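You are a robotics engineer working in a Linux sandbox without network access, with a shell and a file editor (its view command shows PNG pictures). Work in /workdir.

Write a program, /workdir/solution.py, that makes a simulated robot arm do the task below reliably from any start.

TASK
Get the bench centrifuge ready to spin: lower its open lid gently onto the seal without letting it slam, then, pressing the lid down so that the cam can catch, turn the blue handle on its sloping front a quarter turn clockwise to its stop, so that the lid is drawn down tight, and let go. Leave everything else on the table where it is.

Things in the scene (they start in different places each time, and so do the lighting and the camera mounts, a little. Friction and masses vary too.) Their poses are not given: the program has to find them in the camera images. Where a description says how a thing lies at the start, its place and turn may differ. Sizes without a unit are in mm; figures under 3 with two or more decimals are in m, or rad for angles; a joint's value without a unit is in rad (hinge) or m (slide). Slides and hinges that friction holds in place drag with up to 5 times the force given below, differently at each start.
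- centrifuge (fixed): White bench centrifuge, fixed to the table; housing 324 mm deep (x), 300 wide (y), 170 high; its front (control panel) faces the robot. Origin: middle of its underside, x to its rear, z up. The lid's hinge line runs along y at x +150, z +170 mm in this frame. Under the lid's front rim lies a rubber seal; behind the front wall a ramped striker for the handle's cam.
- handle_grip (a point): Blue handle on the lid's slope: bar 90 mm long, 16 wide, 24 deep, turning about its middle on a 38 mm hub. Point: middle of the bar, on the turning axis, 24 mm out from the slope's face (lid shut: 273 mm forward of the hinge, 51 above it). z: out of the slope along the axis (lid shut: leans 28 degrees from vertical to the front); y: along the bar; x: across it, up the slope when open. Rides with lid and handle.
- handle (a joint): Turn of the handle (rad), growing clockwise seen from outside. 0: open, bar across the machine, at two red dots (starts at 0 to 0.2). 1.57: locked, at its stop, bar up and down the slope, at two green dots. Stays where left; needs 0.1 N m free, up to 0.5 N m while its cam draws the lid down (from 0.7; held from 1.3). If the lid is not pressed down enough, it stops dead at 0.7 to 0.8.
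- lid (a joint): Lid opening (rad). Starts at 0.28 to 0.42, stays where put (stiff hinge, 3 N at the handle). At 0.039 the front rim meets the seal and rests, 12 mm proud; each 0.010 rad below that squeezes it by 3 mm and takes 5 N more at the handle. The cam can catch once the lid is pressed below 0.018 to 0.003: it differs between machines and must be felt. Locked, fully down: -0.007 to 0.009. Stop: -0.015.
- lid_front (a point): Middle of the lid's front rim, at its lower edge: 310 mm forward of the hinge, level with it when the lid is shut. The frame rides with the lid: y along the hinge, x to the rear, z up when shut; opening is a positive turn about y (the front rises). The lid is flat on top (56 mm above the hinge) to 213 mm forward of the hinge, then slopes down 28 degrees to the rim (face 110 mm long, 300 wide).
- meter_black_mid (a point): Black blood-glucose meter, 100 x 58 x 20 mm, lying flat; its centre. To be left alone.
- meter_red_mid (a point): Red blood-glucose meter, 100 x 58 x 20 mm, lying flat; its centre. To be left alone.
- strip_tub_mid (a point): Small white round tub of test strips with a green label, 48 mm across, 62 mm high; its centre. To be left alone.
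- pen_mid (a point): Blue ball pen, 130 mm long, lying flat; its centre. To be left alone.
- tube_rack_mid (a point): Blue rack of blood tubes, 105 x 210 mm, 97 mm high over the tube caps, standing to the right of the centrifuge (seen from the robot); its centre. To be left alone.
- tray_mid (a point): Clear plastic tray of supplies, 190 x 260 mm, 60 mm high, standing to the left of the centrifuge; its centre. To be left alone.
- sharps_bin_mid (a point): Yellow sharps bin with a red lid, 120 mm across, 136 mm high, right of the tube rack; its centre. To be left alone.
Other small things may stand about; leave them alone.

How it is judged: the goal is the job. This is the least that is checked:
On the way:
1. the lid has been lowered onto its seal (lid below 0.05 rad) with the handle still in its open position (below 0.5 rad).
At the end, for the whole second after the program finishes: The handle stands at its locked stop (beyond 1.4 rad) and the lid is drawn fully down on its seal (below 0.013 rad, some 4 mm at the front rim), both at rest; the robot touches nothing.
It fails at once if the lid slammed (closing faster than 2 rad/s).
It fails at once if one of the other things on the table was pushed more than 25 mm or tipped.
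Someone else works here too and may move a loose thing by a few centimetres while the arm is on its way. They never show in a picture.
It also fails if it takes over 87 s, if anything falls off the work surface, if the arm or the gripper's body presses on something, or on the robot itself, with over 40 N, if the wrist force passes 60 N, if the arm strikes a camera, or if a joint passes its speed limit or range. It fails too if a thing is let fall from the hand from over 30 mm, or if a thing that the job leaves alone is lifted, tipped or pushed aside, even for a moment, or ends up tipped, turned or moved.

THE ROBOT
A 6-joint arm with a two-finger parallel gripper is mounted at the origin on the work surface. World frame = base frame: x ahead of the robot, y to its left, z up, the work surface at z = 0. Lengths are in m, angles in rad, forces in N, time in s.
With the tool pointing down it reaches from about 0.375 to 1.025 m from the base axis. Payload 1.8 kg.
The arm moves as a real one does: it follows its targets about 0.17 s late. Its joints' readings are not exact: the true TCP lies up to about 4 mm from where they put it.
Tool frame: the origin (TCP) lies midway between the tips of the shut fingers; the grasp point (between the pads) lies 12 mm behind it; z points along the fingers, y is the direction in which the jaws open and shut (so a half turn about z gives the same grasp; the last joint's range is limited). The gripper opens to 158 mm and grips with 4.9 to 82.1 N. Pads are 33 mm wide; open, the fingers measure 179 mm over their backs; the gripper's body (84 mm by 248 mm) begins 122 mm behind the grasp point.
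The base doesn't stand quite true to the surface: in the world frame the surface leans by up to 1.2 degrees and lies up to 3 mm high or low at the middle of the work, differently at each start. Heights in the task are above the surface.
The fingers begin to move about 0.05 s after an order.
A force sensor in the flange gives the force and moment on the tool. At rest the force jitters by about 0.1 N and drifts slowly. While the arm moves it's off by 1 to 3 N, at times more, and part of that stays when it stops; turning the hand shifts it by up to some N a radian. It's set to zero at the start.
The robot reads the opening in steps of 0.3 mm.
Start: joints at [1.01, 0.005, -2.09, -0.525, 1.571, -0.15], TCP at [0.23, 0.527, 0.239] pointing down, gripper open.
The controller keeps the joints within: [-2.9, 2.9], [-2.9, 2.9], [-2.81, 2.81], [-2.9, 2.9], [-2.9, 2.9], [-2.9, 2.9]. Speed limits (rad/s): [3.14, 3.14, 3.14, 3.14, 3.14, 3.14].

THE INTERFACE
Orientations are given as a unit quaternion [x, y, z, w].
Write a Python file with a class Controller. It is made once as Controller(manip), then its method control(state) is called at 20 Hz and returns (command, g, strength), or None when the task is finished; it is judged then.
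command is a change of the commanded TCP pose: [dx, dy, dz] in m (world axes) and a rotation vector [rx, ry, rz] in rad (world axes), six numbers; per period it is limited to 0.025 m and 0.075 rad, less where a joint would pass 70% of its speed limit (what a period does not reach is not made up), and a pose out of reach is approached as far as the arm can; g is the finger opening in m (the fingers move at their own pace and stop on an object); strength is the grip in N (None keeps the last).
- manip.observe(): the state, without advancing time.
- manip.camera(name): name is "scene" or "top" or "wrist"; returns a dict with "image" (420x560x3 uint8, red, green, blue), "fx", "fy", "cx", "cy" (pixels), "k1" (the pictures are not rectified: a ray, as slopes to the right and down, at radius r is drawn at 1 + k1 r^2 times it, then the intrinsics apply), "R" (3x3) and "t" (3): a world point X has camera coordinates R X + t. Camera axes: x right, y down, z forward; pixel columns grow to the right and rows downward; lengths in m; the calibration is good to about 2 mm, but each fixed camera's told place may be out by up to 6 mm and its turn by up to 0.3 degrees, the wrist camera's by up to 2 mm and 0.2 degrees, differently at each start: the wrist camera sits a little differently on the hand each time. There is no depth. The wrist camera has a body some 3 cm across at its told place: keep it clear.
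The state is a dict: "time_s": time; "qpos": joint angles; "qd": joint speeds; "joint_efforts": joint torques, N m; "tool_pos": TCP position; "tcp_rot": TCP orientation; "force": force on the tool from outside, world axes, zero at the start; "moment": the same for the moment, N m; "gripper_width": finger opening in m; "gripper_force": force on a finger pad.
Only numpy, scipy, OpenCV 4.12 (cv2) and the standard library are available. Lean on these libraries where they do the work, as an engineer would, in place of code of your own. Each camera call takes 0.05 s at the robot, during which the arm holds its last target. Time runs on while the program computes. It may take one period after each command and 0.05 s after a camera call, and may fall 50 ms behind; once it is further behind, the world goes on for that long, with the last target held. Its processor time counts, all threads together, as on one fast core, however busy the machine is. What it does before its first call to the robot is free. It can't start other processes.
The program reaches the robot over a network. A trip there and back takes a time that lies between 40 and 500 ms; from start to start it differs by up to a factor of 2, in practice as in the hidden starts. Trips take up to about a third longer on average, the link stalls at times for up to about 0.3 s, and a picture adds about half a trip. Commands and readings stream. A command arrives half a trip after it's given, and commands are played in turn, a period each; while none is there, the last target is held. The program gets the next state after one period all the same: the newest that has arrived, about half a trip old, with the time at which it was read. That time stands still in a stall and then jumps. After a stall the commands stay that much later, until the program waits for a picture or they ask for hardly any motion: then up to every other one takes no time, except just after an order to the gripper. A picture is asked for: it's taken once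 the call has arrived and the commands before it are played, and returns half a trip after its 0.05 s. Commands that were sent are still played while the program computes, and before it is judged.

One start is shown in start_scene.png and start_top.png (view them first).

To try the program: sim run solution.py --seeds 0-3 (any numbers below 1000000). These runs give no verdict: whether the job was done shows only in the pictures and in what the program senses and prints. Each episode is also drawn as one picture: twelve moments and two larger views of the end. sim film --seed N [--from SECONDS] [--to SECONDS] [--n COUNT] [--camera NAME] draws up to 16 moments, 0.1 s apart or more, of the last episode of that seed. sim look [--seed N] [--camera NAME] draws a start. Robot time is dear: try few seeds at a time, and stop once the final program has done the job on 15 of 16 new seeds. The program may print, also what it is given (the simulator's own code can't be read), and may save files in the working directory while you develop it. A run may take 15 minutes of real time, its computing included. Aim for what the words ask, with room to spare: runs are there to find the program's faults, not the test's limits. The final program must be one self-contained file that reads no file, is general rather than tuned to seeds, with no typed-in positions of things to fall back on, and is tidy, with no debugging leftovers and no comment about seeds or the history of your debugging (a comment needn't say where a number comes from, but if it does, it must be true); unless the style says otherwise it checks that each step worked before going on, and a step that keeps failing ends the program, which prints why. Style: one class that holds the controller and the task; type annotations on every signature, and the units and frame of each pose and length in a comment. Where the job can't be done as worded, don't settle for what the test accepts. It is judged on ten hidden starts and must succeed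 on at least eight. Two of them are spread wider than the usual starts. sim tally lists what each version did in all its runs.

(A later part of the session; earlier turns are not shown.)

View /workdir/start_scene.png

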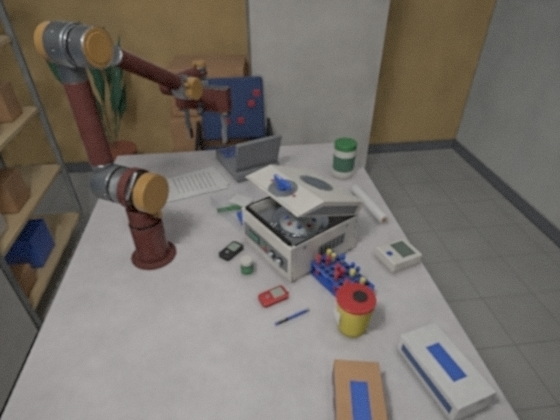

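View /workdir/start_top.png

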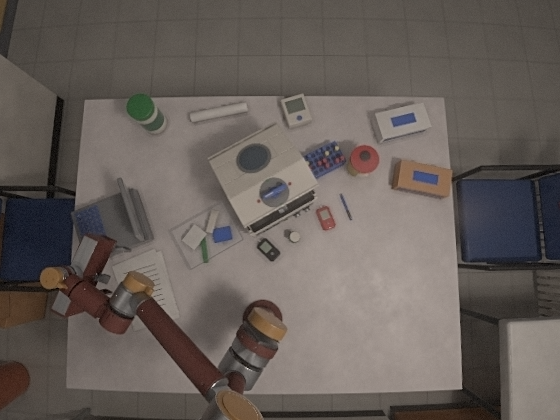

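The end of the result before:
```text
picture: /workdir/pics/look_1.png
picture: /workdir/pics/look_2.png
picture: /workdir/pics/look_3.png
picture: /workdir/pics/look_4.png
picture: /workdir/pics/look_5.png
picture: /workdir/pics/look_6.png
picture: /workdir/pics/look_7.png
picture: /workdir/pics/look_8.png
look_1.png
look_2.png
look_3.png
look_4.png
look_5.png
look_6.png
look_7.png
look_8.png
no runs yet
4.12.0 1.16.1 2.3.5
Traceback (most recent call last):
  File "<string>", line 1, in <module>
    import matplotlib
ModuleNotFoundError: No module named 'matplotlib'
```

```bash
cd /workdir; python3 -c "
import cv2,numpy as np
I=[cv2.imread(f'pics/look_{i}.png') for i in range(1,9)]
print([i.shape for i in I])
cv2.imwrite('m.png',np.vstack([np.hstack(I[0:3]),np.hstack(I[3:6]),np.hstack([I[6],I[7],I[7]*0])]))"
```

View /workdir/m.png

```text
[(420, 560, 3), (420, 560, 3), (420, 560, 3), (420, 560, 3), (420, 560, 3), (420, 560, 3), (420, 560, 3), (420, 560, 3)]
```

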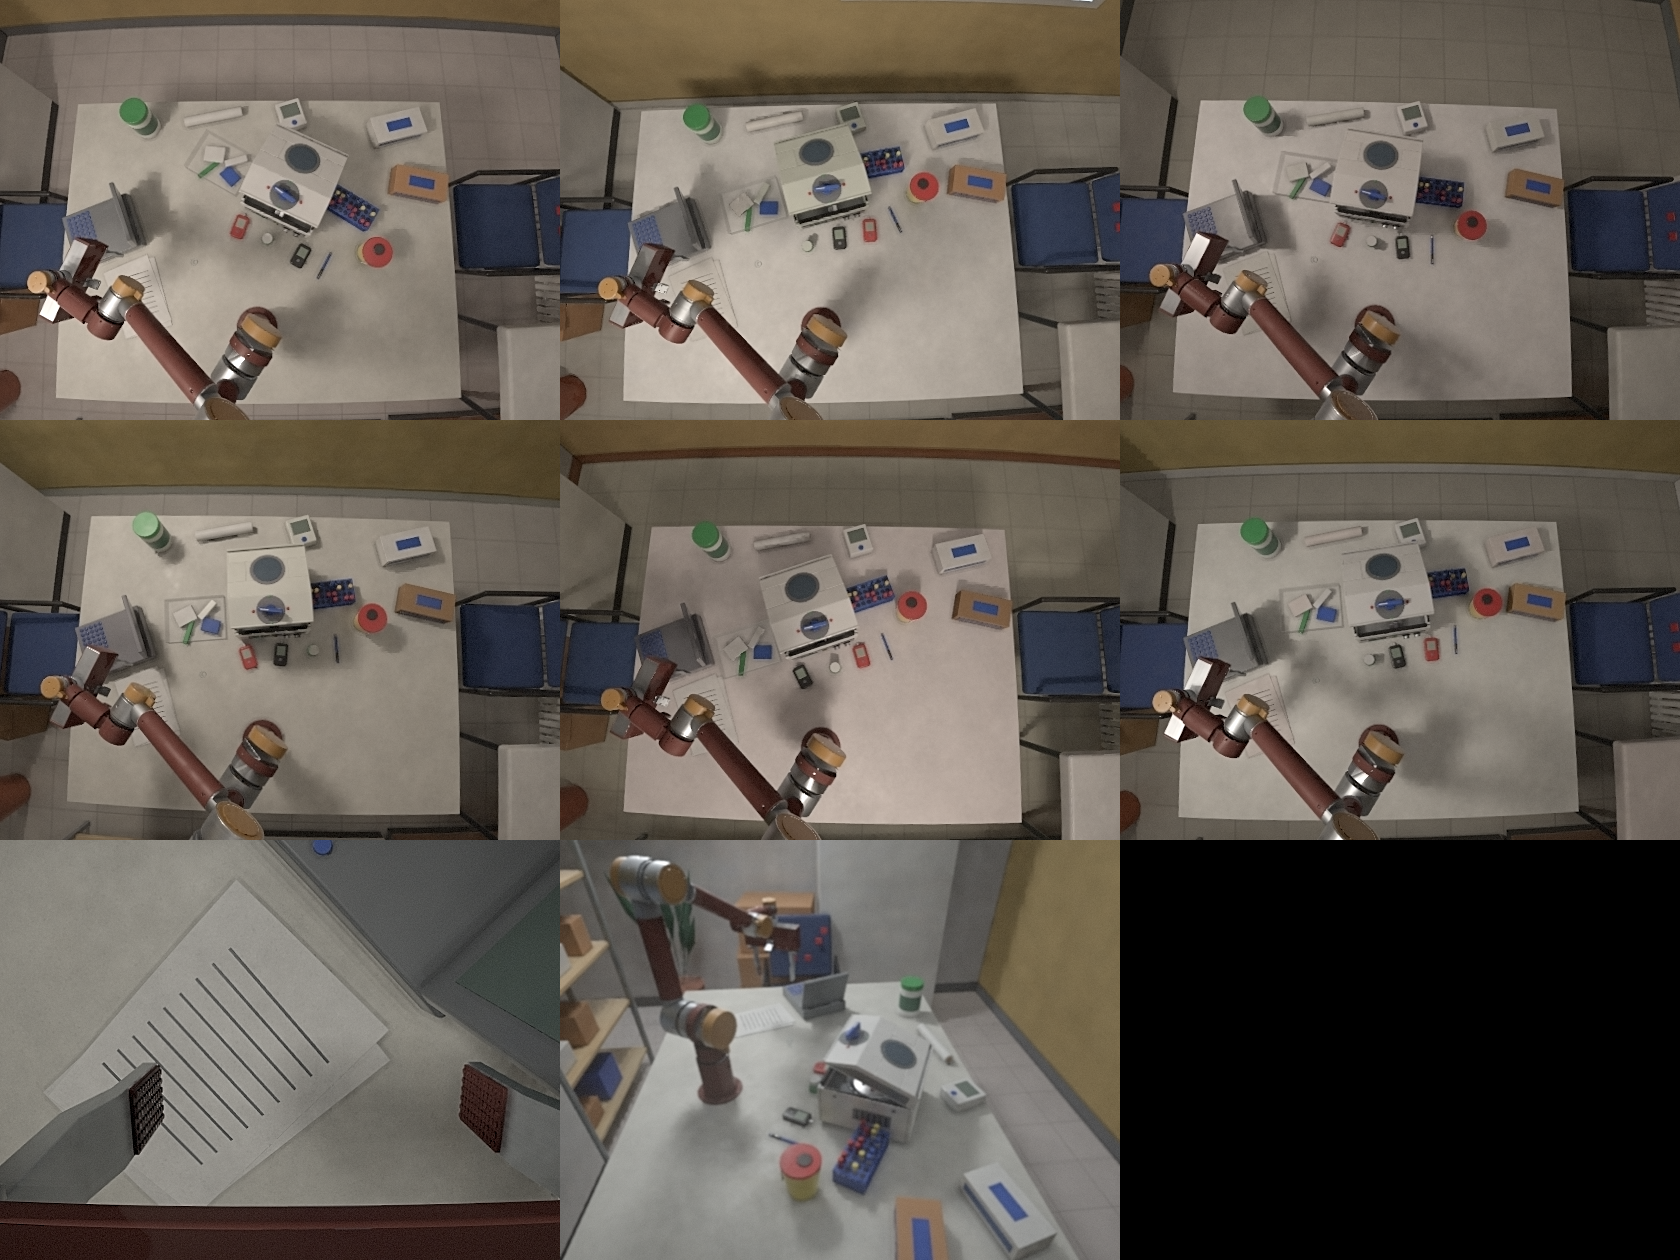

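```bash
cd /workdir; mkdir -p d; cat > p0.py <<'E'
import numpy as np, pickle
np.set_printoptions(precision=4,suppress=True)
class Controller:
    def __init__(s,m):
        s.m=m
    def control(s,st):
        print(st)
        D={'st':st}
        for n in ('top','scene','wrist'):
            c=s.m.camera(n); D[n]=c
            print(n,{k:v for k,v in c.items() if k!='image'}, -np.array(c['R']).T@c['t'], s.m.observe()['time_s'])
        pickle.dump(D,open('/workdir/d/first.pkl','wb'))
        return None
E
sim run p0.py --seeds 0; ls d
```

```text
seed 0: ran (2.13 s, 0.1 s of it while the program computed)
  peaks (forces smoothed over 0.04 s; joint_speed as a share of its limit): {'wrist_N': 2.52, 'joint_speed': 0.01}
  printed:
    {'time_s': 0.0, 'qpos': array([ 1.0096,  0.0101, -2.0994, -0.5191,  1.571 , -0.1505]), 'qd': array([-0.0043,  0.0164, -0.0309,  0.0219, -0.0071, -0.    ]), 'joint_efforts': array([ -0.0107, -24.6748,  23.8414,  -5.3261,  -0.0315,   0.0215]), 'tool_pos': array([0.2259, 0.5214, 0.2296]), 'tcp_rot': array([ 0.8364,  0.548 , -0.0089,  0.004 ]), 'force': array([0., 0., 0.]), 'moment': array([-0.0001, -0.0011,  0.0007]), 'gripper_force': 0.0, 'gripper_width': 0.157768}
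    top {'fx': 313.41168918604865, 'fy': 313.41168918604865, 'cx': 274.87068487411284, 'cy': 210.6328466837523, 'k1': -0.06549731607277627, 'R': array([[-0.0073, -0.9999, -0.0093],
           [-0.9898,  0.0086, -0.1423],
           [ 0.1424,  0.0081, -0.9898]]), 't': array([-0.0728,  0.4912,  1.2998])} [ 0.3005 -0.0875  1.3558] 0.2667
    scene {'fx': 385.6502056176865, 'fy': 385.6502056176865, 'cx': 277.24520085952827, 'cy': 213.495590006819, 'k1': 0.013229526115580382, 'R': array([[ 0.9943, -0.1063, -0.0039],
           [-0.0656, -0.5837, -0.8094],
           [ 0.0838,  0.805 , -0.5873]]), 't': array([-0.4585,  0.1509,  1.5226])} [ 0.3383 -1.1864  1.0146] 0.5167
    wrist {'fx': 450.0176120615975, 'fy': 450.0176120615975, 'cx': 282.43767083305363, 'cy': 206.87061325132262, 'k1': -0.08403693533455255, 'R': array([[ 0.917 , -0.3989, -0.003 ],
           [-0.3879, -0.8935,  0.2264],
           [-0.093 , -0.2064, -0.974 ]]), 't': array([0.0171, 0.5235, 0.5884])} [0.2421 0.596  0.4547] 0.775
1 run
first.pkl
```

```bash
cd /workdir; cat > p1.py <<'E'
import numpy as np, pickle, os, glob
from scipy.spatial.transform import Rotation as Rot
np.set_printoptions(precision=4,suppress=True)
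def down(az,tilt=0):
    return Rot.from_euler('y',-tilt)*Rot.from_euler('z',az)*Rot.from_euler('x',np.pi)
class Controller:
    def __init__(s,m):
        s.m=m; s.g=s.run(); s.log=[]; s.pics=[]
    def control(s,st):
        s.st=st; s.log.append(st)
        return next(s.g,None)
    def move(s,p,R,v=0.25,w=0.8):
        dp=np.array(p)-s.p; dr=(R*s.R.inv()).as_rotvec()
        n=int(max(np.linalg.norm(dp)/v,np.linalg.norm(dr)/w)*1.5/0.05)+4
        u=np.linspace(0,1,n+1); u=u*u*(3-2*u)
        for d in np.diff(u): yield np.r_[dp*d,dr*d],0.06,20
        s.p=np.array(p); s.R=R
        for i in range(20): yield np.zeros(6),0.06,20
        print(round(s.st['time_s'],2),s.st['tool_pos']-s.p,(Rot.from_quat(s.st['tcp_rot'])*R.inv()).as_rotvec(),s.st['qpos'],s.st['force'],s.st['moment'])
    def snap(s,n):
        s.pics.append((n,s.m.camera(n),s.m.observe()))
    def run(s):
        s.p=s.st['tool_pos'].copy(); s.R=Rot.from_quat(s.st['tcp_rot'])
        s.snap('top'); s.snap('scene')
        yield from s.move(s.p+[0,0,0.2],s.R)
        for p,R in [((0.47,0.08,0.45),down(np.pi/2)),((0.47,-0.06,0.42),down(np.pi/2,0.2)),((0.45,-0.05,0.42),down(0,0.1)),((0.40,-0.05,0.40),down(0,0.45)),((0.40,-0.05,0.40),down(np.pi/2,0.45))]:
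            yield from s.move(p,R); s.snap('wrist')
        s.snap('scene')
        pickle.dump((s.pics,s.log),open('/workdir/d/e%d.pkl'%len(glob.glob('/workdir/d/e*')),'wb'))
E
sim run p1.py --seeds 0; python3 -c "
import cv2,numpy as np,pickle
P,L=pickle.load(open('d/e0.pkl','rb'))
I=[p[1]['image'][...,::-1] for p in P]
I[0]=cv2.resize(I[0][110:250,200:386],(560,420),interpolation=cv2.INTER_CUBIC)
cv2.imwrite('m.png',np.vstack([np.hstack(I[0:3]),np.hstack(I[3:6]),np.hstack([I[6],I[7],I[7]*0])]))"
```

View /workdir/m.png

```text
seed 0: ran (22.06 s, 0.05 s of it while the program computed)
  peaks (forces smoothed over 0.04 s; joint_speed as a share of its limit): {'wrist_N': 2.63, 'joint_speed': 0.25}
  printed:
    2.82 [0.0037 0.0058 0.0088] [ 0.0163 -0.0104 -0.0001] [ 1.0095 -0.1206 -1.7123 -0.0206  1.5709 -0.1505] [-0.0827 -0.406  -2.146 ] [-0.0746  0.041  -0.0057]
    7.01 [0.0037 0.0058 0.0089] [ 0.0194 -0.003  -0.    ] [-0.0134 -0.3385 -1.8304  0.0761  1.5902 -1.5842] [-3.7641 -0.0277 -0.9499] [-0.1008  0.1693  0.0101]
    9.31 [0.0038 0.0061 0.0089] [ 0.019  -0.0031  0.0044] [-0.3528 -0.4883 -2.087  -0.2122  1.6589 -1.9179] [-3.6194 -0.4843 -1.1702] [-0.1228  0.4977  0.0093]
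    13.68 [0.0038 0.0059 0.0089] [-0.003  -0.0194 -0.0002] [-0.31   -0.4859 -2.0436 -0.1015  1.6042 -0.3081] [ 5.9649 -6.3094 -0.1806] [-0.2917  0.0088 -0.087 ]
    15.79 [0.0037 0.0057 0.0089] [-0.0027 -0.0192 -0.0016] [-0.4877 -0.8873 -2.4349 -0.3992  1.7814 -0.4414] [ 5.5479 -6.1219  2.0238] [-0.2227  0.5866 -0.1443]
    20.14 [0.0037 0.0054 0.0089] [ 0.0176 -0.0032  0.0074] [-0.5038 -0.8745 -2.4155 -0.3646  1.8009 -2.0318] [-3.2393 -0.095  -1.5577] [-0.1074  0.8877  0.0179]
seed 0 drawn, picture: /workdir/pics/film_2_0.png
1 run
```

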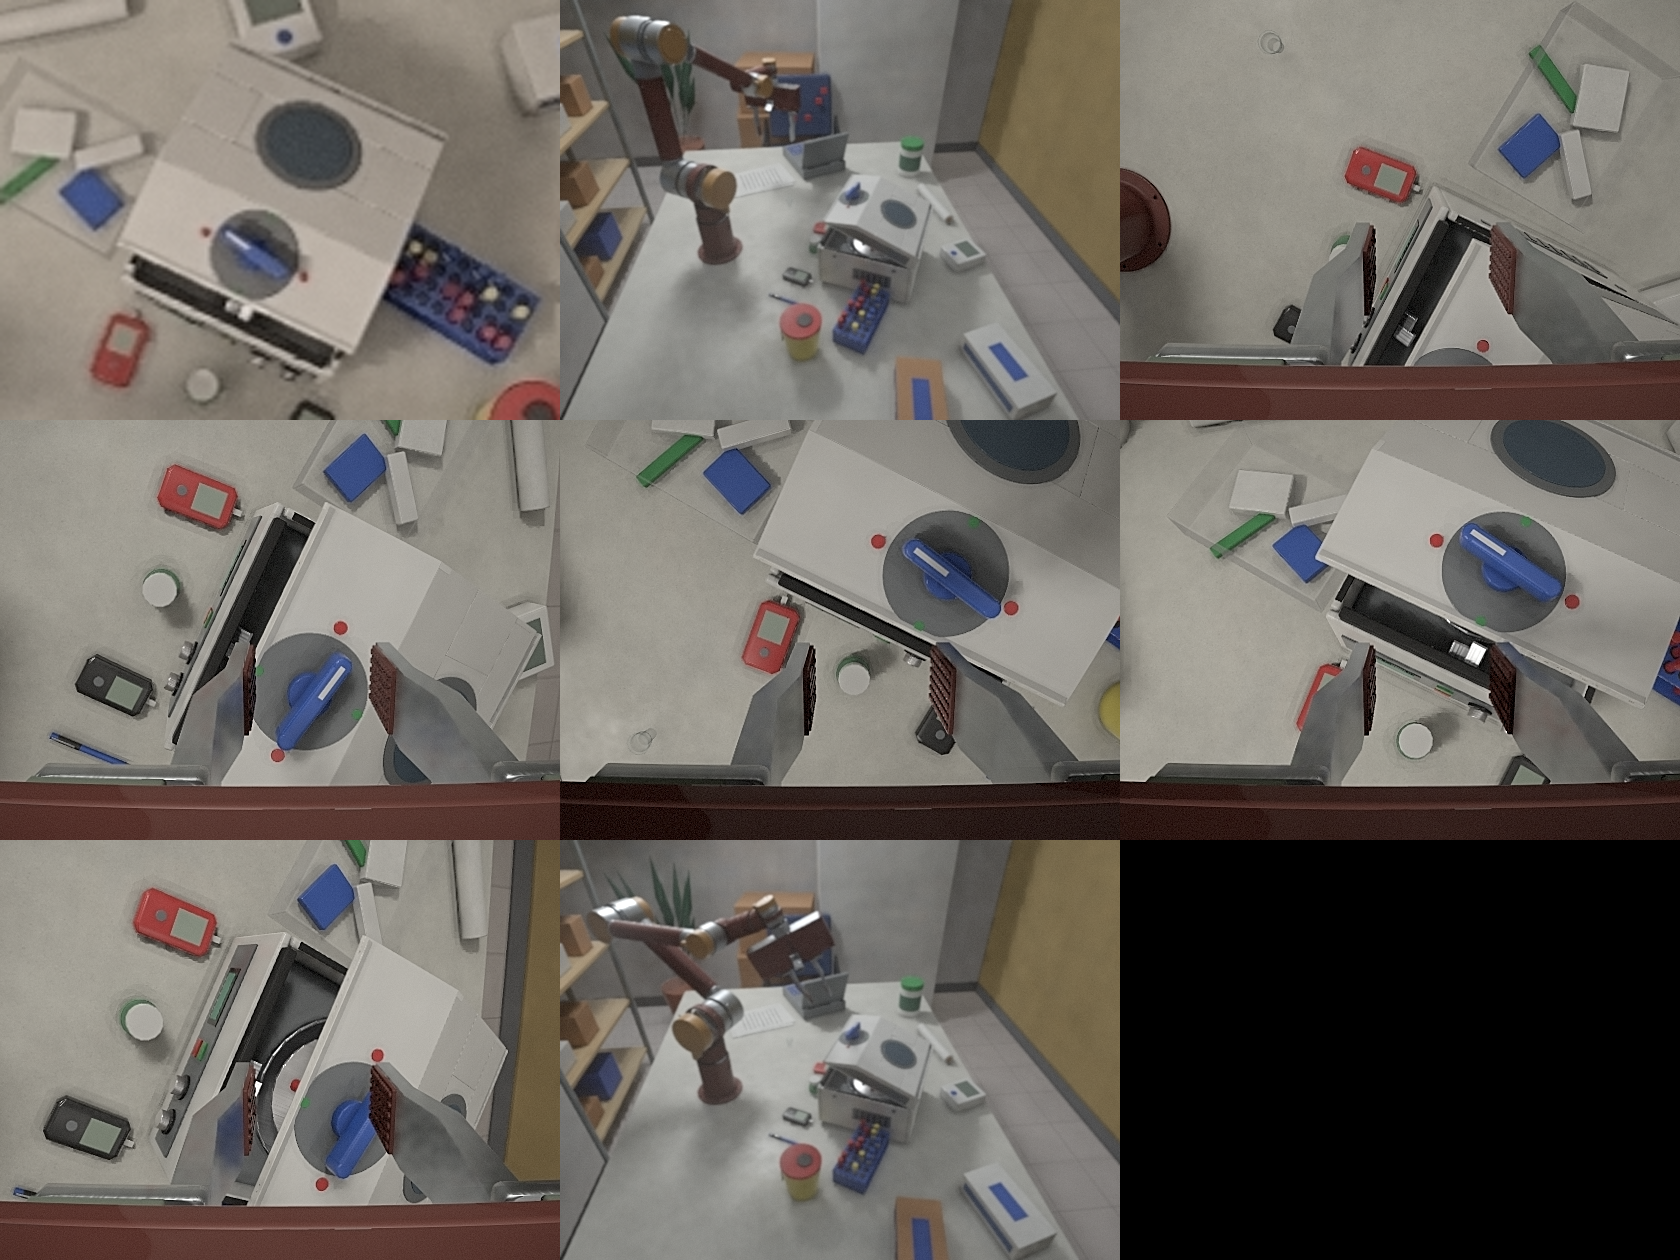

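```bash
cd /workdir; cat > a1.py <<'E'
import cv2,numpy as np,pickle
from scipy.optimize import least_squares
from scipy.spatial.transform import Rotation as Rot
np.set_printoptions(precision=4,suppress=True,linewidth=150)
P,L=pickle.load(open('d/e0.pkl','rb'))
def proj(c,X):
    x=np.atleast_2d(X)@c['R'].T+c['t']; u=x[:,:2]/x[:,2:]; u=u*(1+c['k1']*(u**2).sum(1,keepdims=True)); return u*[c['fx'],c['fy']]+[c['cx'],c['cy']]
g={3:[(341,208),(277,335),(357,294),(259,251)],4:[(318,121),(451,188),(413,102),(359,205)],5:[(316,120),(452,182),(405,101),(360,201)],6:[(377,215),(321,344),None,(304,263)]}
obs={}
for i,pts in g.items():
    im=P[i][1]['image'].astype(float)
    for k,p in enumerate(pts):
        if p is None: continue
        w=im[p[1]-9:p[1]+10,p[0]-9:p[0]+10]
        s=w[...,0]-w[...,1] if k<2 else w[...,1]-(w[...,0]+w[...,2])/2
        m=s>s.max()/2; yy,xx=np.nonzero(m); obs[i,k]=np.array([xx.mean()+p[0]-9,yy.mean()+p[1]-9]); print(i,k,obs[i,k],m.sum(),w[m].mean(0))
X=[]
for k in range(4):
    r=least_squares(lambda x:np.concatenate([proj(P[i][1],x)[0]-o for (i,kk),o in obs.items() if kk==k]),[.5,-.1,.3]);X.append(r.x);print(r.x,r.fun)
X=np.array(X);print(np.linalg.norm(X[0]-X[1]),np.linalg.norm(X[2]-X[3]),X[:2].mean(0),X[2:].mean(0),(X[0]-X[1]),X[2]-X[3])
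print(proj(P[0][1],X),proj(P[1][1],X))
for i in range(2,7):
    c,st=P[i][1:]; R=Rot.from_quat(st['tcp_rot']).as_matrix()
    print(R.T@(-c['R'].T@c['t']-st['tool_pos']),(c['R']@R).ravel())
a=cv2.resize(P[5][1]['image'][70:230,290:490,::-1],None,fx=4,fy=4,interpolation=cv2.INTER_CUBIC)
b=cv2.resize(P[3][1]['image'][190:350,210:410,::-1],None,fx=4,fy=4,interpolation=cv2.INTER_CUBIC)
cv2.imwrite('m.png',np.hstack([a,b]))
for s in L[:16]: print(s['time_s'],s['tool_pos'],s['force'])
for s in L[::8]: print(round(s['time_s'],2),s['qpos'][5].round(2),s['force'],Rot.from_quat(s['tcp_rot']).inv().apply(s['force']),Rot.from_quat(s['tcp_rot']).inv().apply(s['moment']))
E
python3 a1.py
```

View /workdir/m.png

```text
3 0 [340.0074 207.4519] 135 [141.163   61.5704  58.7333]
3 1 [277.1103 335.0882] 136 [137.1471  72.7868  70.2794]
3 2 [356.7746 294.0704] 71 [ 77.1972 115.2676  80.9437]
3 3 [258.931  250.4828] 58 [ 85.7586 120.4828  89.6724]
4 0 [317.6316 121.2039] 152 [135.1645  61.8882  59.125 ]
4 1 [450.6966 187.8414] 145 [131.2828  61.5034  58.8621]
4 2 [413.2526 101.8632] 95 [63.0632 93.2842 65.5895]
4 3 [358.7121 205.4394] 66 [ 73.8333 108.5455  77.3636]
5 0 [316. 120.] 137 [141.8832  61.4599  58.6277]
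5 1 [451.7105 181.2566] 152 [114.1184  53.4803  50.9671]
5 2 [405.5584 100.974 ] 77 [ 75.3636 114.6364  79.4805]
5 3 [360.3333 200.6377] 69 [ 75.1594 112.0725  79.4928]
6 0 [377.1636 215.1364] 110 [144.3364  63.8818  61.1455]
6 1 [321.5932 343.9915] 118 [129.4153  55.9068  53.1186]
6 3 [304.8095 262.2222] 63 [ 79.254  117.619   83.4286]
[ 0.5342 -0.0582  0.2965] [-0.4884 -0.4703  0.8381  0.2557  0.445  -0.6761  0.0432 -0.9194]
[ 0.4804 -0.1696  0.295 ] [-0.5848 -0.3379  1.0483  0.3835  0.2823 -0.7464 -0.0583 -1.1678]
[ 0.5497 -0.1342  0.3021] [-0.5232 -0.7444  0.6266  0.0575  0.0164 -0.5338]
[ 0.4655 -0.0936  0.2897] [-1.219  -0.4041  0.9075  0.0595  0.4084 -1.1457 -0.0048 -0.9622]
0.12377732873332524 0.09429770471749253 [ 0.5073 -0.1139  0.2958] [ 0.5076 -0.1139  0.2959] [0.0539 0.1114 0.0015] [ 0.0842 -0.0406  0.0124]
[[268.7204 187.3789]
 [301.2719 202.5515]
 [290.7374 182.4276]
 [279.1617 207.2554]] [[299.4993 187.6591]
 [288.3169 207.214 ]
 [307.6495 198.0709]
 [281.0981 196.0643]]
[ 0.0708 -0.0156 -0.2277] [ 0.0006  1.     -0.0004 -0.9788  0.0005 -0.205  -0.205   0.0005  0.9788]
[ 0.0709 -0.0156 -0.2277] [ 0.0008  1.     -0.0003 -0.9788  0.0007 -0.2049 -0.2049  0.0005  0.9788]
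[ 0.0708 -0.0156 -0.2277] [ 0.0006  1.     -0.0004 -0.9788  0.0005 -0.205  -0.205   0.0005  0.9788]
[ 0.0708 -0.0156 -0.2277] [ 0.0005  1.     -0.0004 -0.9788  0.0004 -0.205  -0.205   0.0005  0.9788]
[ 0.0708 -0.0156 -0.2278] [ 0.0006  1.     -0.0004 -0.9788  0.0005 -0.205  -0.205   0.0005  0.9788]
0.0 [0.2259 0.5214 0.2296] [0. 0. 0.]
0.4583 [0.2254 0.5205 0.2283] [-0.6848 -1.3029 -2.4604]
0.5083 [0.2257 0.5209 0.229 ] [-0.4353 -0.3716 -1.7048]
0.5583 [0.2258 0.5213 0.2295] [-0.6545 -0.3123 -0.6219]
0.6167 [0.2255 0.5208 0.2287] [-0.2979 -0.7506 -1.8516]
0.6667 [0.2255 0.5207 0.2285] [-0.3552 -0.5996 -1.8756]
0.7083 [0.2257 0.521  0.2291] [-0.881  -0.8929 -2.0652]
0.7667 [0.2263 0.5219 0.2314] [-1.2959 -0.3944 -2.5914]
0.8167 [0.227  0.5229 0.2357] [-1.0069 -0.6671 -2.231 ]
0.8667 [0.2276 0.5242 0.2417] [-0.5894 -0.6932 -2.6258]
0.9167 [0.2284 0.5252 0.2486] [-0.2337 -0.5333 -2.6747]
0.9667 [0.2289 0.526  0.256 ] [-0.7794 -0.8074 -2.3198]
1.0167 [0.2291 0.5265 0.2634] [ 0.1399 -0.0487 -1.5876]
1.0667 [0.2291 0.5265 0.2708] [-0.3699  0.5402 -1.7186]
1.1 [0.2291 0.5263 0.2759] [-0.129  -0.3657 -2.5084]
1.1583 [0.2289 0.5263 0.2859] [-0.2617 -0.477  -1.9949]
0.0 -0.15 [0. 0. 0.] [0. 0. 0.] [-0.0011  0.0004 -0.0007]
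0.82 -0.15 [-1.0069 -0.6671 -2.231 ] [-0.9793 -0.6514  2.2478] [-0.0099 -0.0556 -0.0025]
1.22 -0.15 [ 0.7279 -0.0081 -2.5834] [0.2922 0.6723 2.5819] [-0.0306 -0.0611 -0.0022]
1.62 -0.15 [-0.3583  0.002  -0.7248] [-0.1403 -0.329   0.7251] [-0.0007 -0.0764  0.0092]
2.01 -0.15 [-0.2417 -0.2148 -0.7407] [-0.2939 -0.1358  0.7406] [ 0.0223 -0.0712 -0.0159]
2.42 -0.15 [-0.6909 -0.1484 -2.4887] [-0.4098 -0.5735  2.4892] [ 0.0233 -0.0661  0.0173]
2.82 -0.15 [-0.0827 -0.406  -2.146 ] [-0.4047  0.0866  2.1461] [ 0.0078 -0.0848  0.0057]
3.22 -0.16 [-1.1276  0.0311 -1.5175] [-0.421  -1.0473  1.5169] [ 0.1226 -0.0709  0.0273]
3.62 -0.23 [-1.1633 -0.3209 -2.2943] [-0.7375 -0.9606  2.2921] [ 0.034  -0.075  -0.0095]
4.01 -0.39 [-1.0367  1.1418 -1.5185] [ 0.7334 -1.3553  1.5198] [ 0.0545 -0.0576  0.0329]
4.42 -0.63 [-2.4096  0.9161 -1.0749] [ 0.2518 -2.5692  1.0662] [ 0.0823 -0.0704  0.0088]
4.82 -0.91 [-1.8287 -0.2475 -1.7246] [-0.6009 -1.761   1.7081] [ 0.0781 -0.1125  0.0014]
5.22 -1.19 [-1.3854 -0.9665 -0.8741] [-1.127  -1.2705  0.8563] [ 0.086  -0.1066 -0.006 ]
5.62 -1.41 [-3.7674  0.1271 -0.7419] [-0.0792 -3.773   0.7201] [ 0.1374 -0.1103 -0.0153]
6.01 -1.55 [-3.2961  0.5666 -0.8288] [ 0.5109 -3.304   0.8333] [ 0.1221 -0.1119 -0.0142]
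6.41 -1.58 [-3.3299 -0.0267 -1.1848] [-0.0501 -3.3318  1.1785] [ 0.1435 -0.1143 -0.0116]
6.81 -1.58 [-3.5803 -0.1597 -1.2013] [-0.1823 -3.5837  1.1878] [ 0.1542 -0.0997 -0.002 ]
7.47 -1.58 [-3.7801  0.0961 -1.1583] [ 0.0733 -3.7838  1.1481] [ 0.1634 -0.0749 -0.0101]
7.87 -1.66 [-3.184   0.7631 -0.4762] [ 0.759  -3.2027  0.3371] [ 0.2339 -0.0463 -0.0109]
8.27 -1.83 [-3.3636 -0.0687 -1.4695] [-0.09   -3.5473  0.9413] [ 0.4378 -0.1328 -0.0042]
8.67 -1.92 [-3.7804 -0.6699 -1.6795] [-0.6911 -4.0396  0.8745] [ 0.4856 -0.1174 -0.0374]
9.07 -1.92 [-3.626  -0.3339 -1.541 ] [-0.3469 -3.8626  0.7709] [ 0.5049 -0.1013 -0.0353]
9.73 -1.92 [-3.8384 -0.3755 -1.5848] [-0.3924 -4.079   0.7705] [ 0.505  -0.1085 -0.0264]
10.14 -1.88 [-3.0442  0.4715 -1.5738] [ 0.3404 -3.3129  0.9354] [ 0.4854 -0.1261 -0.0314]
10.53 -1.73 [-1.8694 -0.1802 -1.1835] [-0.5596 -2.0008  0.7821] [ 0.4202 -0.1656 -0.0369]
10.93 -1.49 [ 0.099  -0.8137 -1.7152] [-0.836   0.1226  1.7029] [ 0.2807 -0.2029 -0.0283]
11.33 -1.19 [ 1.2951 -1.2858 -0.9807] [-0.2488  1.6714  1.1987] [ 0.1373 -0.2329 -0.0251]
11.73 -0.88 [ 4.8363 -3.1896 -0.3033] [2.3095 5.2086 1.092 ] [-0.0382 -0.1925  0.0201]
12.14 -0.6 [ 5.5429 -4.3723 -0.8184] [3.9221 5.6943 1.6439] [-0.1848 -0.1293  0.0374]
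12.54 -0.4 [ 5.9859 -5.2123 -0.2681] [5.4213 5.699  1.0961] [-0.2453 -0.0575  0.0542]
12.94 -0.31 [ 5.9671 -6.5689 -0.2644] [5.8707 6.5829 1.0126] [-0.2885 -0.0163  0.046 ]
13.32 -0.31 [ 5.7511 -6.7525 -0.4108] [5.6596 6.7502 1.1144] [-0.2955 -0.009   0.0518]
13.97 -0.31 [ 5.5119 -6.5653 -0.0393] [5.4667 6.5642 0.7154] [-0.2894 -0.0013  0.0552]
14.39 -0.32 [ 6.6341 -6.9195  0.1075] [6.5504 6.9372 0.9328] [-0.3242 -0.0061  0.0579]
14.79 -0.4 [ 5.2174 -6.379   1.7951] [5.4965 6.3936 0.2147] [-0.2891 -0.445   0.0537]
15.19 -0.44 [ 5.1744 -5.7897  2.6852] [ 5.8187  5.8003 -0.0569] [-0.2772 -0.569   0.0232]
15.59 -0.44 [ 4.8337 -6.4739  2.4551] [5.4228 6.4727 0.0136] [-0.2954 -0.5718  0.0242]
16.24 -0.44 [ 5.052  -6.3007  2.3133] [5.5526 6.2995 0.2418] [-0.2787 -0.5679  0.0133]
16.64 -0.49 [ 4.9235 -5.0035  2.2312] [5.1739 5.2365 0.2526] [-0.2126 -0.5879  0.0207]
17.03 -0.64 [ 4.6279 -4.5128  3.2116] [ 4.6055  5.5058 -0.7565] [-0.0789 -0.6109 -0.0007]
17.43 -0.89 [ 3.5778 -3.4198  0.9341] [1.8168 4.6301 0.7933] [ 0.107  -0.6607  0.002 ]
17.84 -1.19 [ 2.587  -0.7847  1.0078] [1.5205 2.4372 0.2678] [ 0.3708 -0.5837 -0.0187]
18.24 -1.49 [-0.4973 -1.2871 -0.644 ] [-1.4852  0.0277  0.3347] [ 0.6302 -0.4794 -0.0597]
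18.64 -1.76 [-1.8577  0.3832 -0.9148] [-0.1839 -2.0978 -0.0108] [ 0.7859 -0.2928 -0.0243]
19.03 -1.95 [-2.4618 -0.3222 -1.5963] [-0.5672 -2.8783  0.3262] [ 0.8461 -0.1551 -0.0596]
19.43 -2.03 [-3.2544 -0.2135 -2.1352] [-0.2414 -3.8608  0.4808] [ 0.8925 -0.0983 -0.0481]
19.84 -2.03 [-2.7731  0.337  -1.8013] [ 0.3257 -3.2824  0.4101] [ 0.8777 -0.0684 -0.0549]
```

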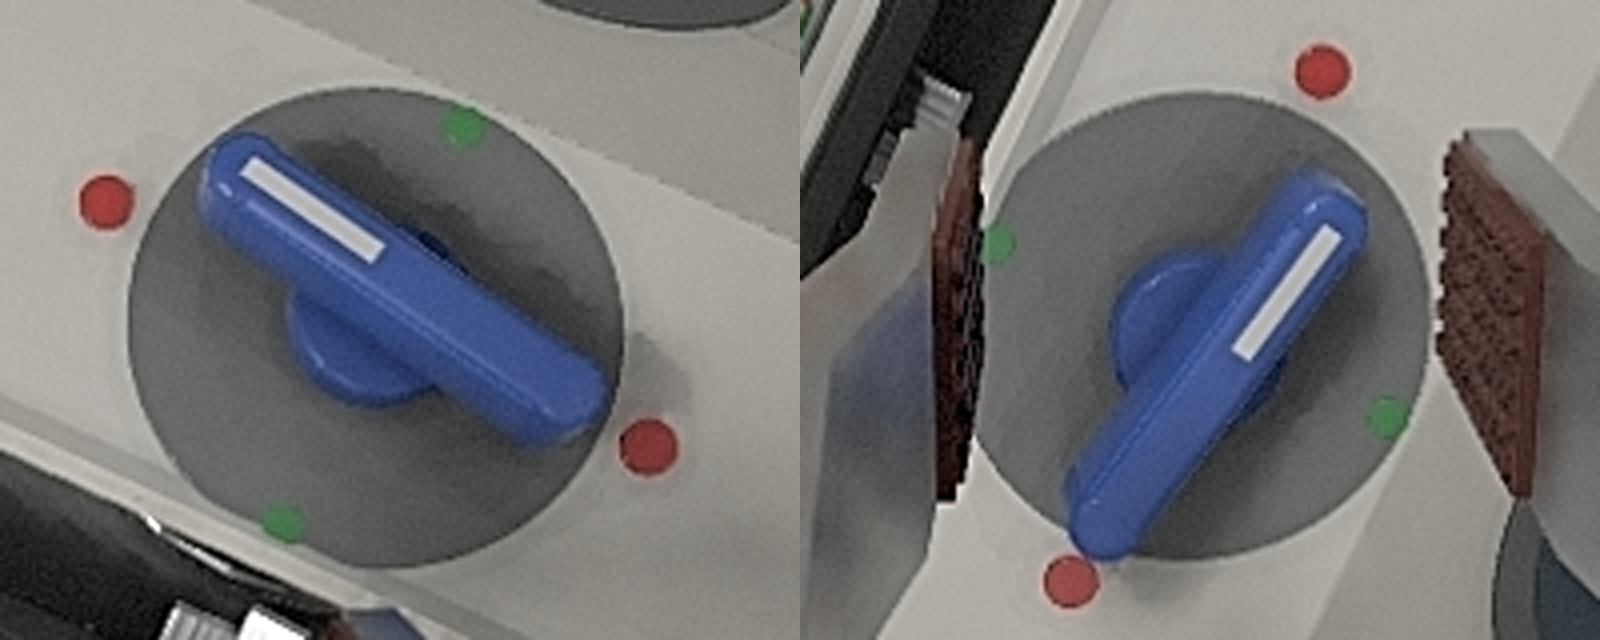

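```bash
cd /workdir; cat > a2.py <<'E'
import numpy as np,pickle
from scipy.optimize import least_squares
from scipy.spatial.transform import Rotation as Rot
np.set_printoptions(precision=3,suppress=True,linewidth=150)
P,L=pickle.load(open('d/e0.pkl','rb'))
R=Rot.from_quat([s['tcp_rot'] for s in L]); F=np.array([s['force'] for s in L]); M=np.array([s['moment'] for s in L]);Rm=R.as_matrix()
q=np.array([s['qpos'] for s in L]);p=np.array([s['tool_pos'] for s in L])
A=np.concatenate([Rm,np.tile(np.eye(3),(len(L),1,1))],2).reshape(-1,6)
for Y in (F,M):
    x=np.linalg.lstsq(A,Y.ravel(),rcond=None)[0]; print('Rb+w',x,(A@x-Y.ravel()).reshape(-1,3).std(0))
    for nm,B in (('R',np.c_[Rm.reshape(-1,9),np.ones(len(L))]),('rv',np.c_[(R[0].inv()*R).as_rotvec(),np.ones(len(L))]),('q',np.c_[q[:,3:],np.ones(len(L))])):
        for fr,Z in (('w',Y),('t',R.inv().apply(Y))):
            x=np.linalg.lstsq(B,Z,rcond=None)[0]; print(nm,fr,(B@x-Z).std(0))
print(q[0],q[-1])
# wrist point
def fk(x,q):
    d1,a2,a3,d4,d5,d6=x
    a=q[:,1]; b=q[:,1]-q[:,2]; c=b+q[:,3]
    r=a2*np.sin(a)+a3*np.sin(b)+d5*np.sin(c); z=d1+a2*np.cos(a)+a3*np.cos(b)+d5*np.cos(c)
    return np.c_[r*np.cos(q[:,0])-d4*np.sin(q[:,0]),r*np.sin(q[:,0])+d4*np.cos(q[:,0]),z]+d6*Rm[:,:,2]
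r=least_squares(lambda x:(fk(x,q)-p).ravel(),[.2,.6,.5,.1,.1,.3]);print(r.x,abs(r.fun).max())
E
python3 a2.py
```

View /workdir/pics/film_2_0.png

```text
Rb+w [ 7.741 -1.695  0.45  -1.892 -7.927 -0.892] [0.471 0.506 0.515]
R w [0.457 0.479 0.47 ]
R t [0.498 0.439 0.462]
rv w [0.594 0.856 0.513]
rv t [0.94  0.599 0.519]
q w [2.155 1.885 0.905]
q t [1.863 2.256 0.494]
Rb+w [-0.08   0.123 -0.006 -0.179  0.424 -0.036] [0.044 0.284 0.039]
R w [0.022 0.024 0.01 ]
R t [0.019 0.026 0.009]
rv w [0.044 0.032 0.014]
rv t [0.027 0.064 0.011]
q w [0.066 0.056 0.034]
q t [0.178 0.113 0.02 ]
[ 1.01   0.01  -2.099 -0.519  1.571 -0.151] [-0.504 -0.875 -2.415 -0.365  1.801 -2.032]
[0.304 0.452 0.423 0.086 0.2   0.305] 3.3306690738754696e-16
```

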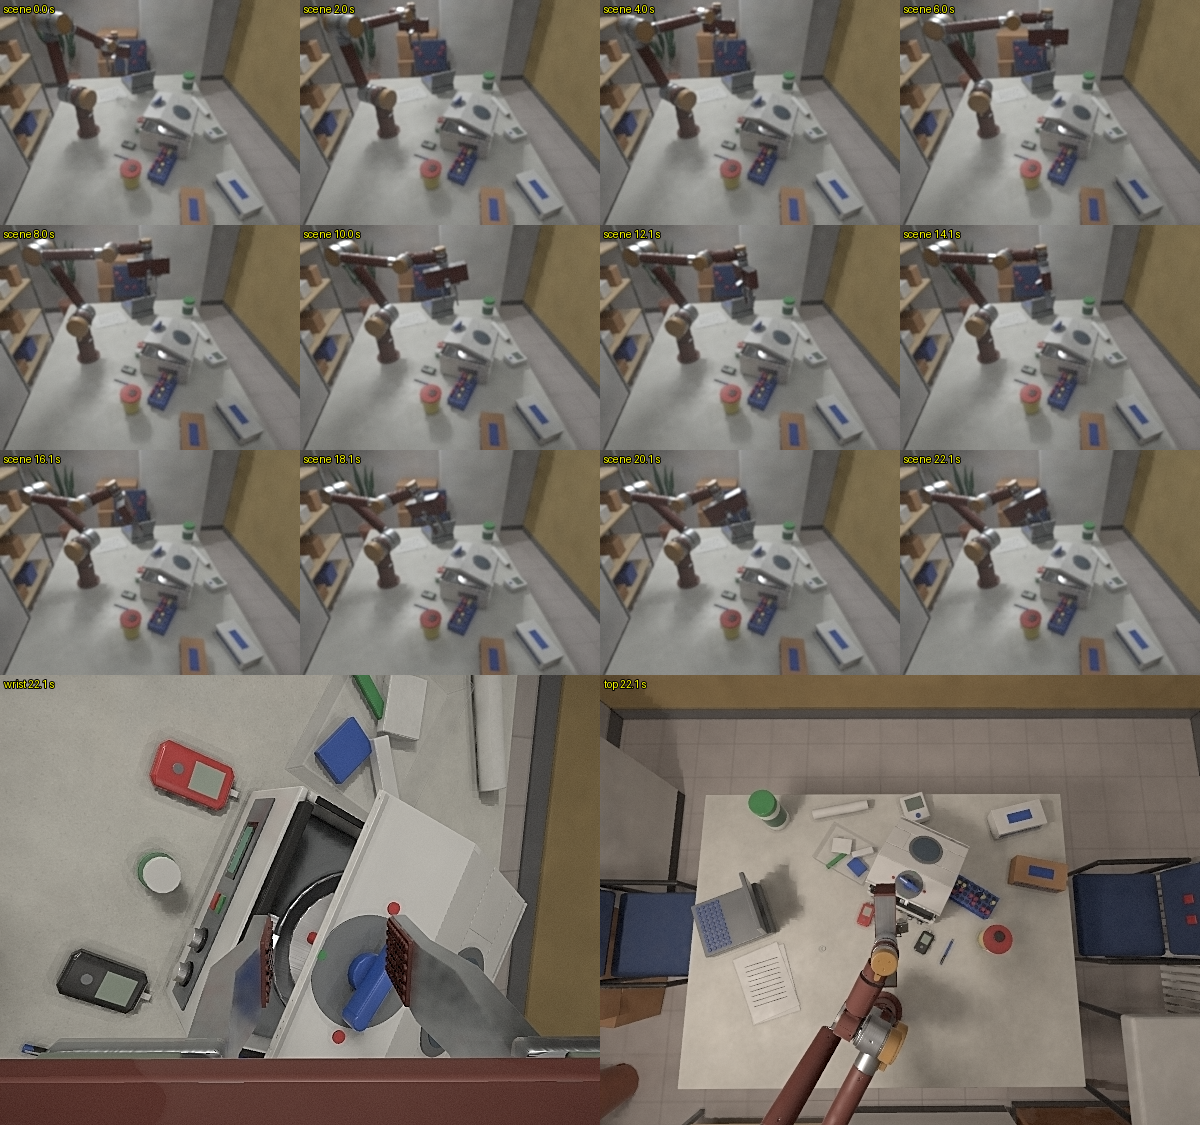

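```bash
cd /workdir; cat > p2.py <<'E'
import numpy as np, pickle, time
class Controller:
    def __init__(s,m): s.m=m
    def control(s,st):
        c=s.m.camera('top')
        pickle.dump(c,open('/workdir/d/top_%d.pkl'%(c['fx']*1e4),'wb'))
        print(int(c['fx']*1e4), round(s.m.observe()['time_s'],2))
E
sim run p2.py --seeds 1-15 | grep -v peaks | grep -v printed | paste - - ; python3 -c "
import cv2,numpy as np,pickle,glob
I=[cv2.resize(pickle.load(open(f,'rb'))['image'][110:260,180:360,::-1],None,fx=2,fy=2,interpolation=cv2.INTER_CUBIC) for f in sorted(glob.glob('d/top_*'))]
cv2.imwrite('m.png',np.vstack([np.hstack(I[i:i+5]) for i in (0,5,10)]))"
```

View /workdir/m.png

```text
seed 1: ran (1.64 s)	    3134116 0.24
seed 2: ran (1.59 s)	    3134116 0.21
seed 3: ran (1.52 s)	    3134116 0.17
seed 4: ran (1.61 s)	    3134116 0.22
seed 5: ran (1.54 s)	    3134116 0.18
seed 6: ran (1.54 s)	    3134116 0.17
seed 7: ran (1.57 s)	    3134116 0.19
seed 8: ran (1.54 s)	    3134116 0.19
seed 9: ran (1.67 s)	    3134116 0.27
seed 10: ran (1.6 s)	    3134116 0.23
seed 11: ran (1.63 s)	    3134116 0.23
seed 12: ran (1.55 s)	    3134116 0.17
seed 13: ran (1.65 s)	    3134116 0.26
seed 14: ran (1.61 s)	    3134116 0.22
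seed 15: ran (1.7 s)	    3134116 0.28
15 run	
Traceback (most recent call last):
  File "<string>", line 4, in <module>
    cv2.imwrite('m.png',np.vstack([np.hstack(I[i:i+5]) for i in (0,5,10)]))
                                   ~~~~~~~~~^^^^^^^^^^
ValueError: need at least one array to concatenate
```

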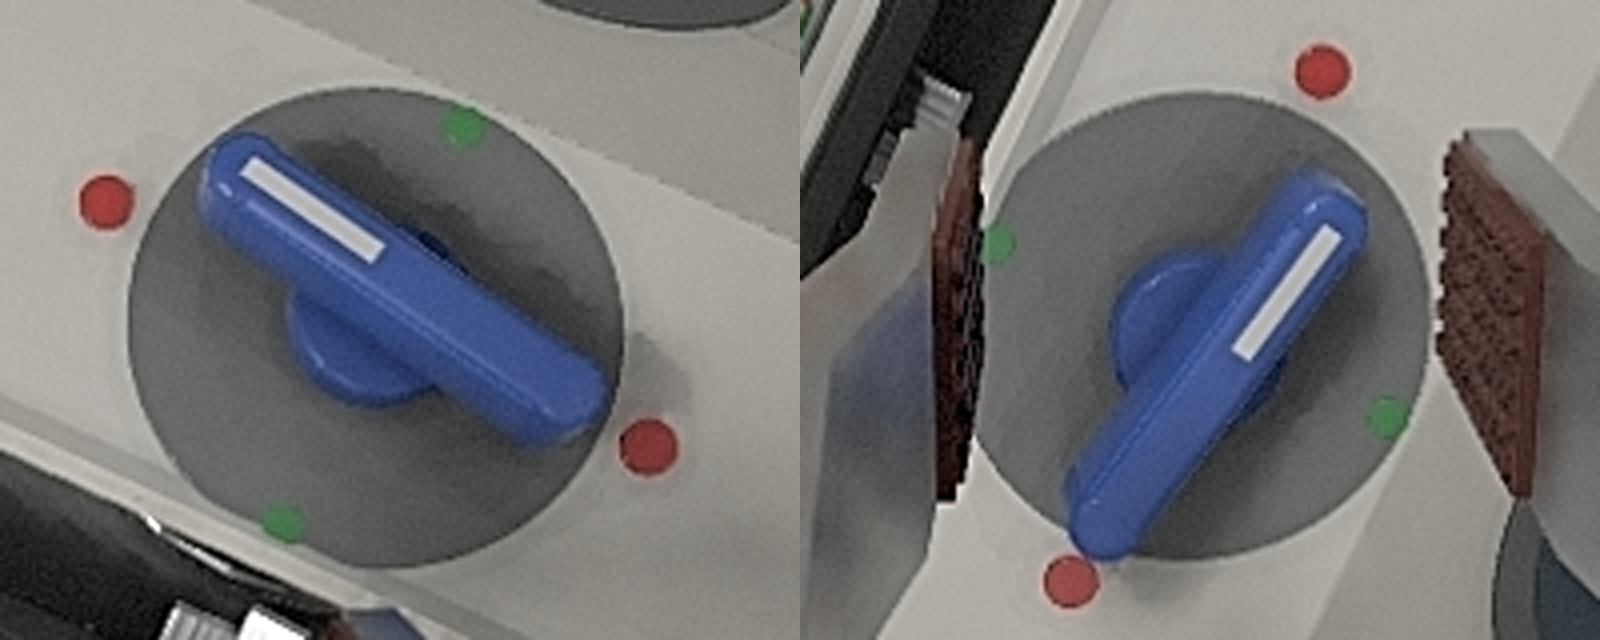

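```bash
cd /workdir; mv d/top_3134116.pkl d/top_15.pkl; sed -i "s|%(c\['fx'\]\*1e4)|%len(__import__('glob').glob('/workdir/d/top_*'))|; s|top_%d|top_%02d|" p2.py; sim run p2.py --seeds 1-14 | grep -c ran; ls d; python3 -c "
import cv2,numpy as np,pickle,glob
I=[cv2.resize(pickle.load(open(f,'rb'))['image'][110:260,180:360,::-1],None,fx=2,fy=2,interpolation=cv2.INTER_CUBIC) for f in sorted(glob.glob('d/top_*'))]
cv2.imwrite('m.png',np.vstack([np.hstack(I[i:i+5]) for i in (0,5,10)]))"
```

View /workdir/m.png

```text
14
e0.pkl
first.pkl
top_01.pkl
top_02.pkl
top_03.pkl
top_04.pkl
top_05.pkl
top_06.pkl
top_07.pkl
top_08.pkl
top_09.pkl
top_10.pkl
top_11.pkl
top_12.pkl
top_13.pkl
top_14.pkl
top_15.pkl
```

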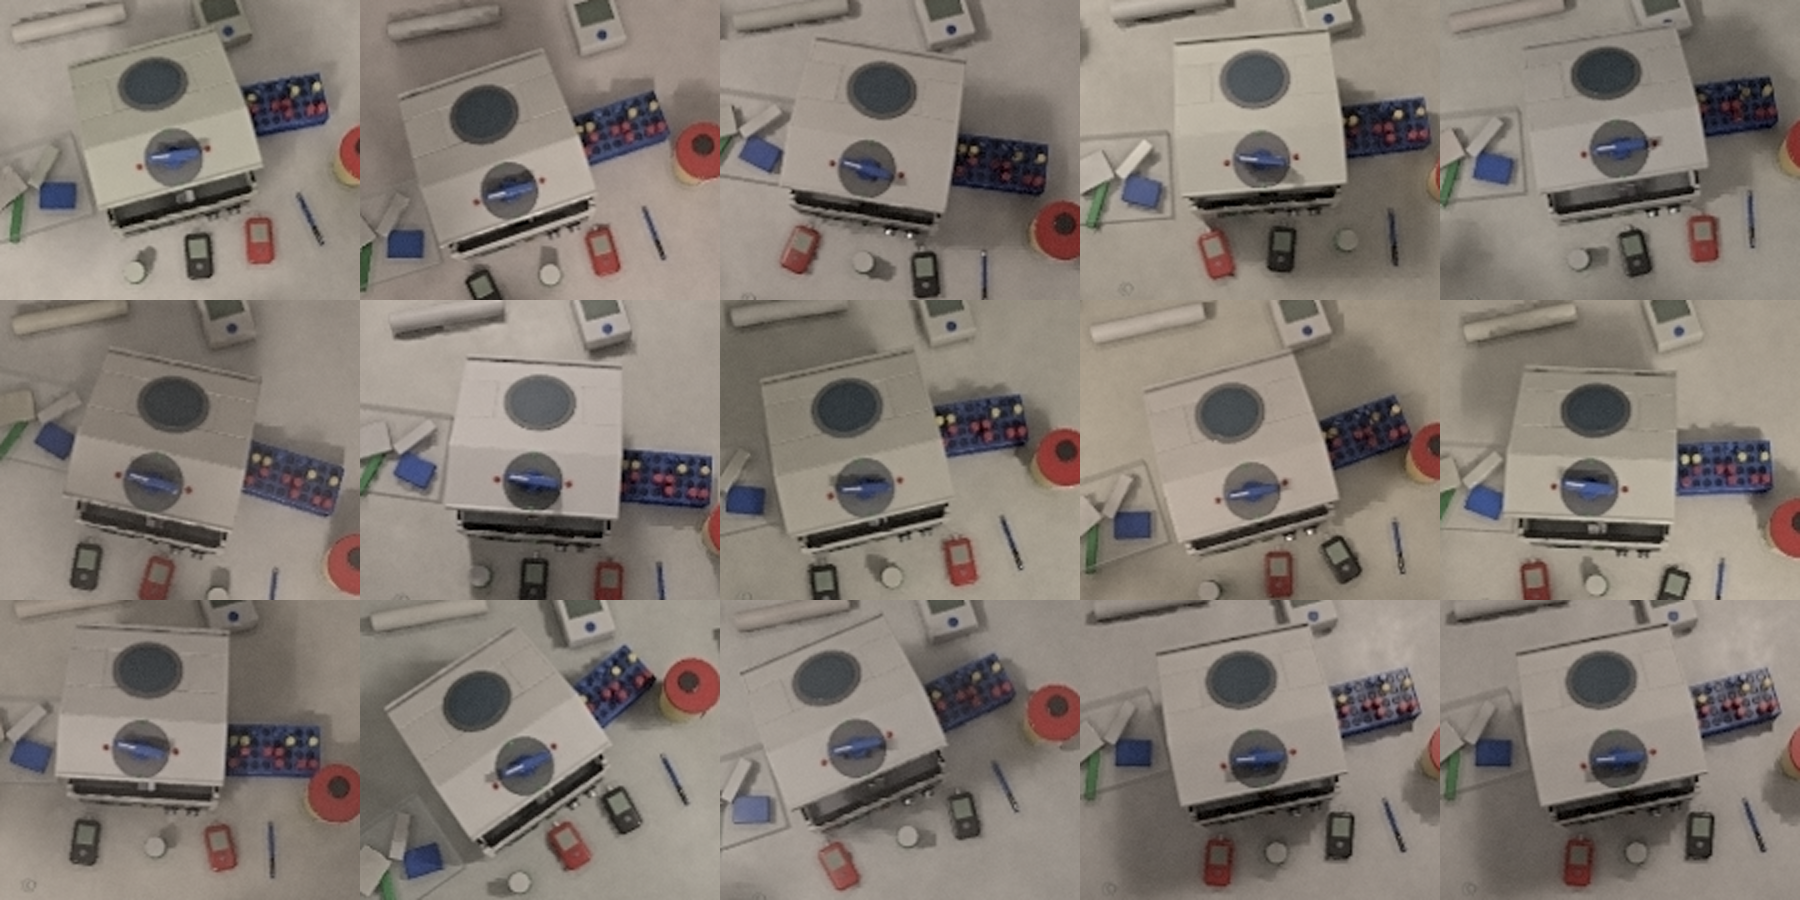

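```bash
cd /workdir; cat > a3.py <<'E'
import cv2,numpy as np,pickle,glob,time
from scipy.optimize import least_squares
from scipy.spatial.transform import Rotation as Rot
np.set_printoptions(precision=3,suppress=True,linewidth=150)
def proj(c,X):
    x=np.atleast_2d(X)@c['R'].T+c['t']; u=x[:,:2]/x[:,2:]; u=u*(1+c['k1']*(u**2).sum(1,keepdims=True)); return u*[c['fx'],c['fy']]+[c['cx'],c['cy']]
def find(c):
    s=0.004
    X,Y=np.meshgrid(np.arange(.2,1.0,s),np.arange(-.55,.55,s),indexing='ij')
    m=proj(c,np.c_[X.ravel(),Y.ravel(),np.full(X.size,.29)]).reshape(*X.shape,2).astype('f4')
    o=cv2.remap(c['image'],m,None,cv2.INTER_LINEAR).astype('f4')
    def feat(o):
        r,g,b=o.transpose(2,0,1); t=r+g+b+30
        return np.dstack([np.log(t)*.3,(b-g)/t*3,(r-g)/t*3]).astype('f4')
    o=feat(o);best=[]
    a,b=np.meshgrid(*[np.arange(-70,71)*.001]*2,indexing='ij')
    for yaw in np.arange(-1.2,1.21,.06):
        u=a*np.cos(yaw)+b*np.sin(yaw);v=-a*np.sin(yaw)+b*np.cos(yaw)
        T=np.full(a.shape+(3,),170,'f4');T[np.hypot(u,v)<.052]=95
        T[(np.hypot(u,v)<.019)|((abs(u+.1*v*-1)<.009)&(abs(v)<.045))]=(55,70,135)
        T[np.hypot(u,abs(v)-.062)<.006]=(150,50,50)
        T=feat(cv2.resize(T,(35,35),interpolation=cv2.INTER_AREA))
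        r=cv2.matchTemplate(o,T,cv2.TM_CCOEFF_NORMED);_,mx,_,l=cv2.minMaxLoc(r)
        cv2.circle(r,l,15,0,-1)
        best.append((mx,X[l[1]+17,0],Y[0,l[0]+17],yaw,r.max()))
    return np.array(max(best))
def fk(q):
    d1,a2,a3,d4,d5,d6=.304,.452,.423,.086,.2,.305
def q3(p,z):
    w=p-.305*z; r=np.sqrt(w[0]**2+w[1]**2-.086**2); q1=np.arctan2(w[1],w[0])-np.arctan2(.086,r)
    e=np.array([np.cos(q1),np.sin(q1),0]); t=np.arctan2(z@e,-z[2])
    r-=.2*np.cos(t); h=w[2]-.2*np.sin(t)-.304
    return np.arccos(np.clip((r*r+h*h-.452**2-.423**2)/(2*.452*.423),-1,1)),np.hypot(r,h),np.arctan2(h,r)
if __name__=='__main__':
  for f in sorted(glob.glob('d/top_*'))+['d/first.pkl']:
    c=pickle.load(open(f,'rb'));c=c.get('top',c);t=time.process_time();b=find(c);t=time.process_time()-t
    e=np.array([np.cos(b[3]),np.sin(b[3]),0]); p=np.array([b[1],b[2],.214])-.034*e
    z=e*.469+[0,0,-.883]
    print(b,round(t,2),'origin',(p+.119*e)[:2],'q3',np.array(q3(p,z)))
E
python3 a3.py
```

```text
[ 0.775  0.536 -0.034  0.24   0.639] 1.62 origin [ 0.619 -0.014] q3 [2.674 0.205 0.527]
[0.645 0.38  0.19  0.54  0.583] 1.59 origin [0.453 0.234] q3 [2.904 0.108 1.064]
[ 0.714  0.516  0.002 -0.18   0.609] 1.59 origin [ 0.6   -0.013] q3 [2.738 0.178 0.502]
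[ 0.637  0.44   0.17  -0.54   0.527] 1.58 origin [0.513 0.126] q3 [2.624 0.226 0.605]
[ 0.799  0.54  -0.058  0.18   0.629] 1.58 origin [ 0.624 -0.043] q3 [2.664 0.209 0.507]
[ 0.75   0.496 -0.014 -0.18   0.596] 1.58 origin [ 0.58  -0.029] q3 [2.782 0.159 0.568]
[ 0.74   0.48  -0.026 -0.06   0.634] 1.6 origin [ 0.565 -0.031] q3 [2.819 0.144 0.663]
[0.694 0.48  0.002 0.24  0.646] 1.6 origin [0.563 0.022] q3 [2.797 0.153 0.726]
[ 0.692  0.484 -0.034  0.24   0.622] 1.62 origin [ 0.567 -0.014] q3 [2.773 0.163 0.715]
[ 0.742  0.472  0.018 -0.06   0.614] 1.6 origin [0.557 0.013] q3 [2.833 0.137 0.678]
[ 0.754  0.532  0.01  -0.06   0.627] 1.59 origin [0.617 0.005] q3 [2.711 0.189 0.473]
[ 0.734  0.512 -0.022  0.6    0.593] 1.6 origin [0.582 0.026] q3 [2.622 0.226 0.648]
[0.736 0.552 0.03  0.36  0.607] 1.61 origin [0.632 0.06 ] q3 [2.64  0.219 0.487]
[ 0.657  0.508  0.166 -0.3    0.541] 1.61 origin [0.589 0.141] q3 [2.607 0.233 0.452]
[ 0.657  0.508  0.166 -0.3    0.541] 1.58 origin [0.589 0.141] q3 [2.607 0.233 0.452]
[ 0.726  0.512 -0.114 -0.48   0.618] 1.58 origin [ 0.587 -0.153] q3 [2.71  0.19  0.472]
```

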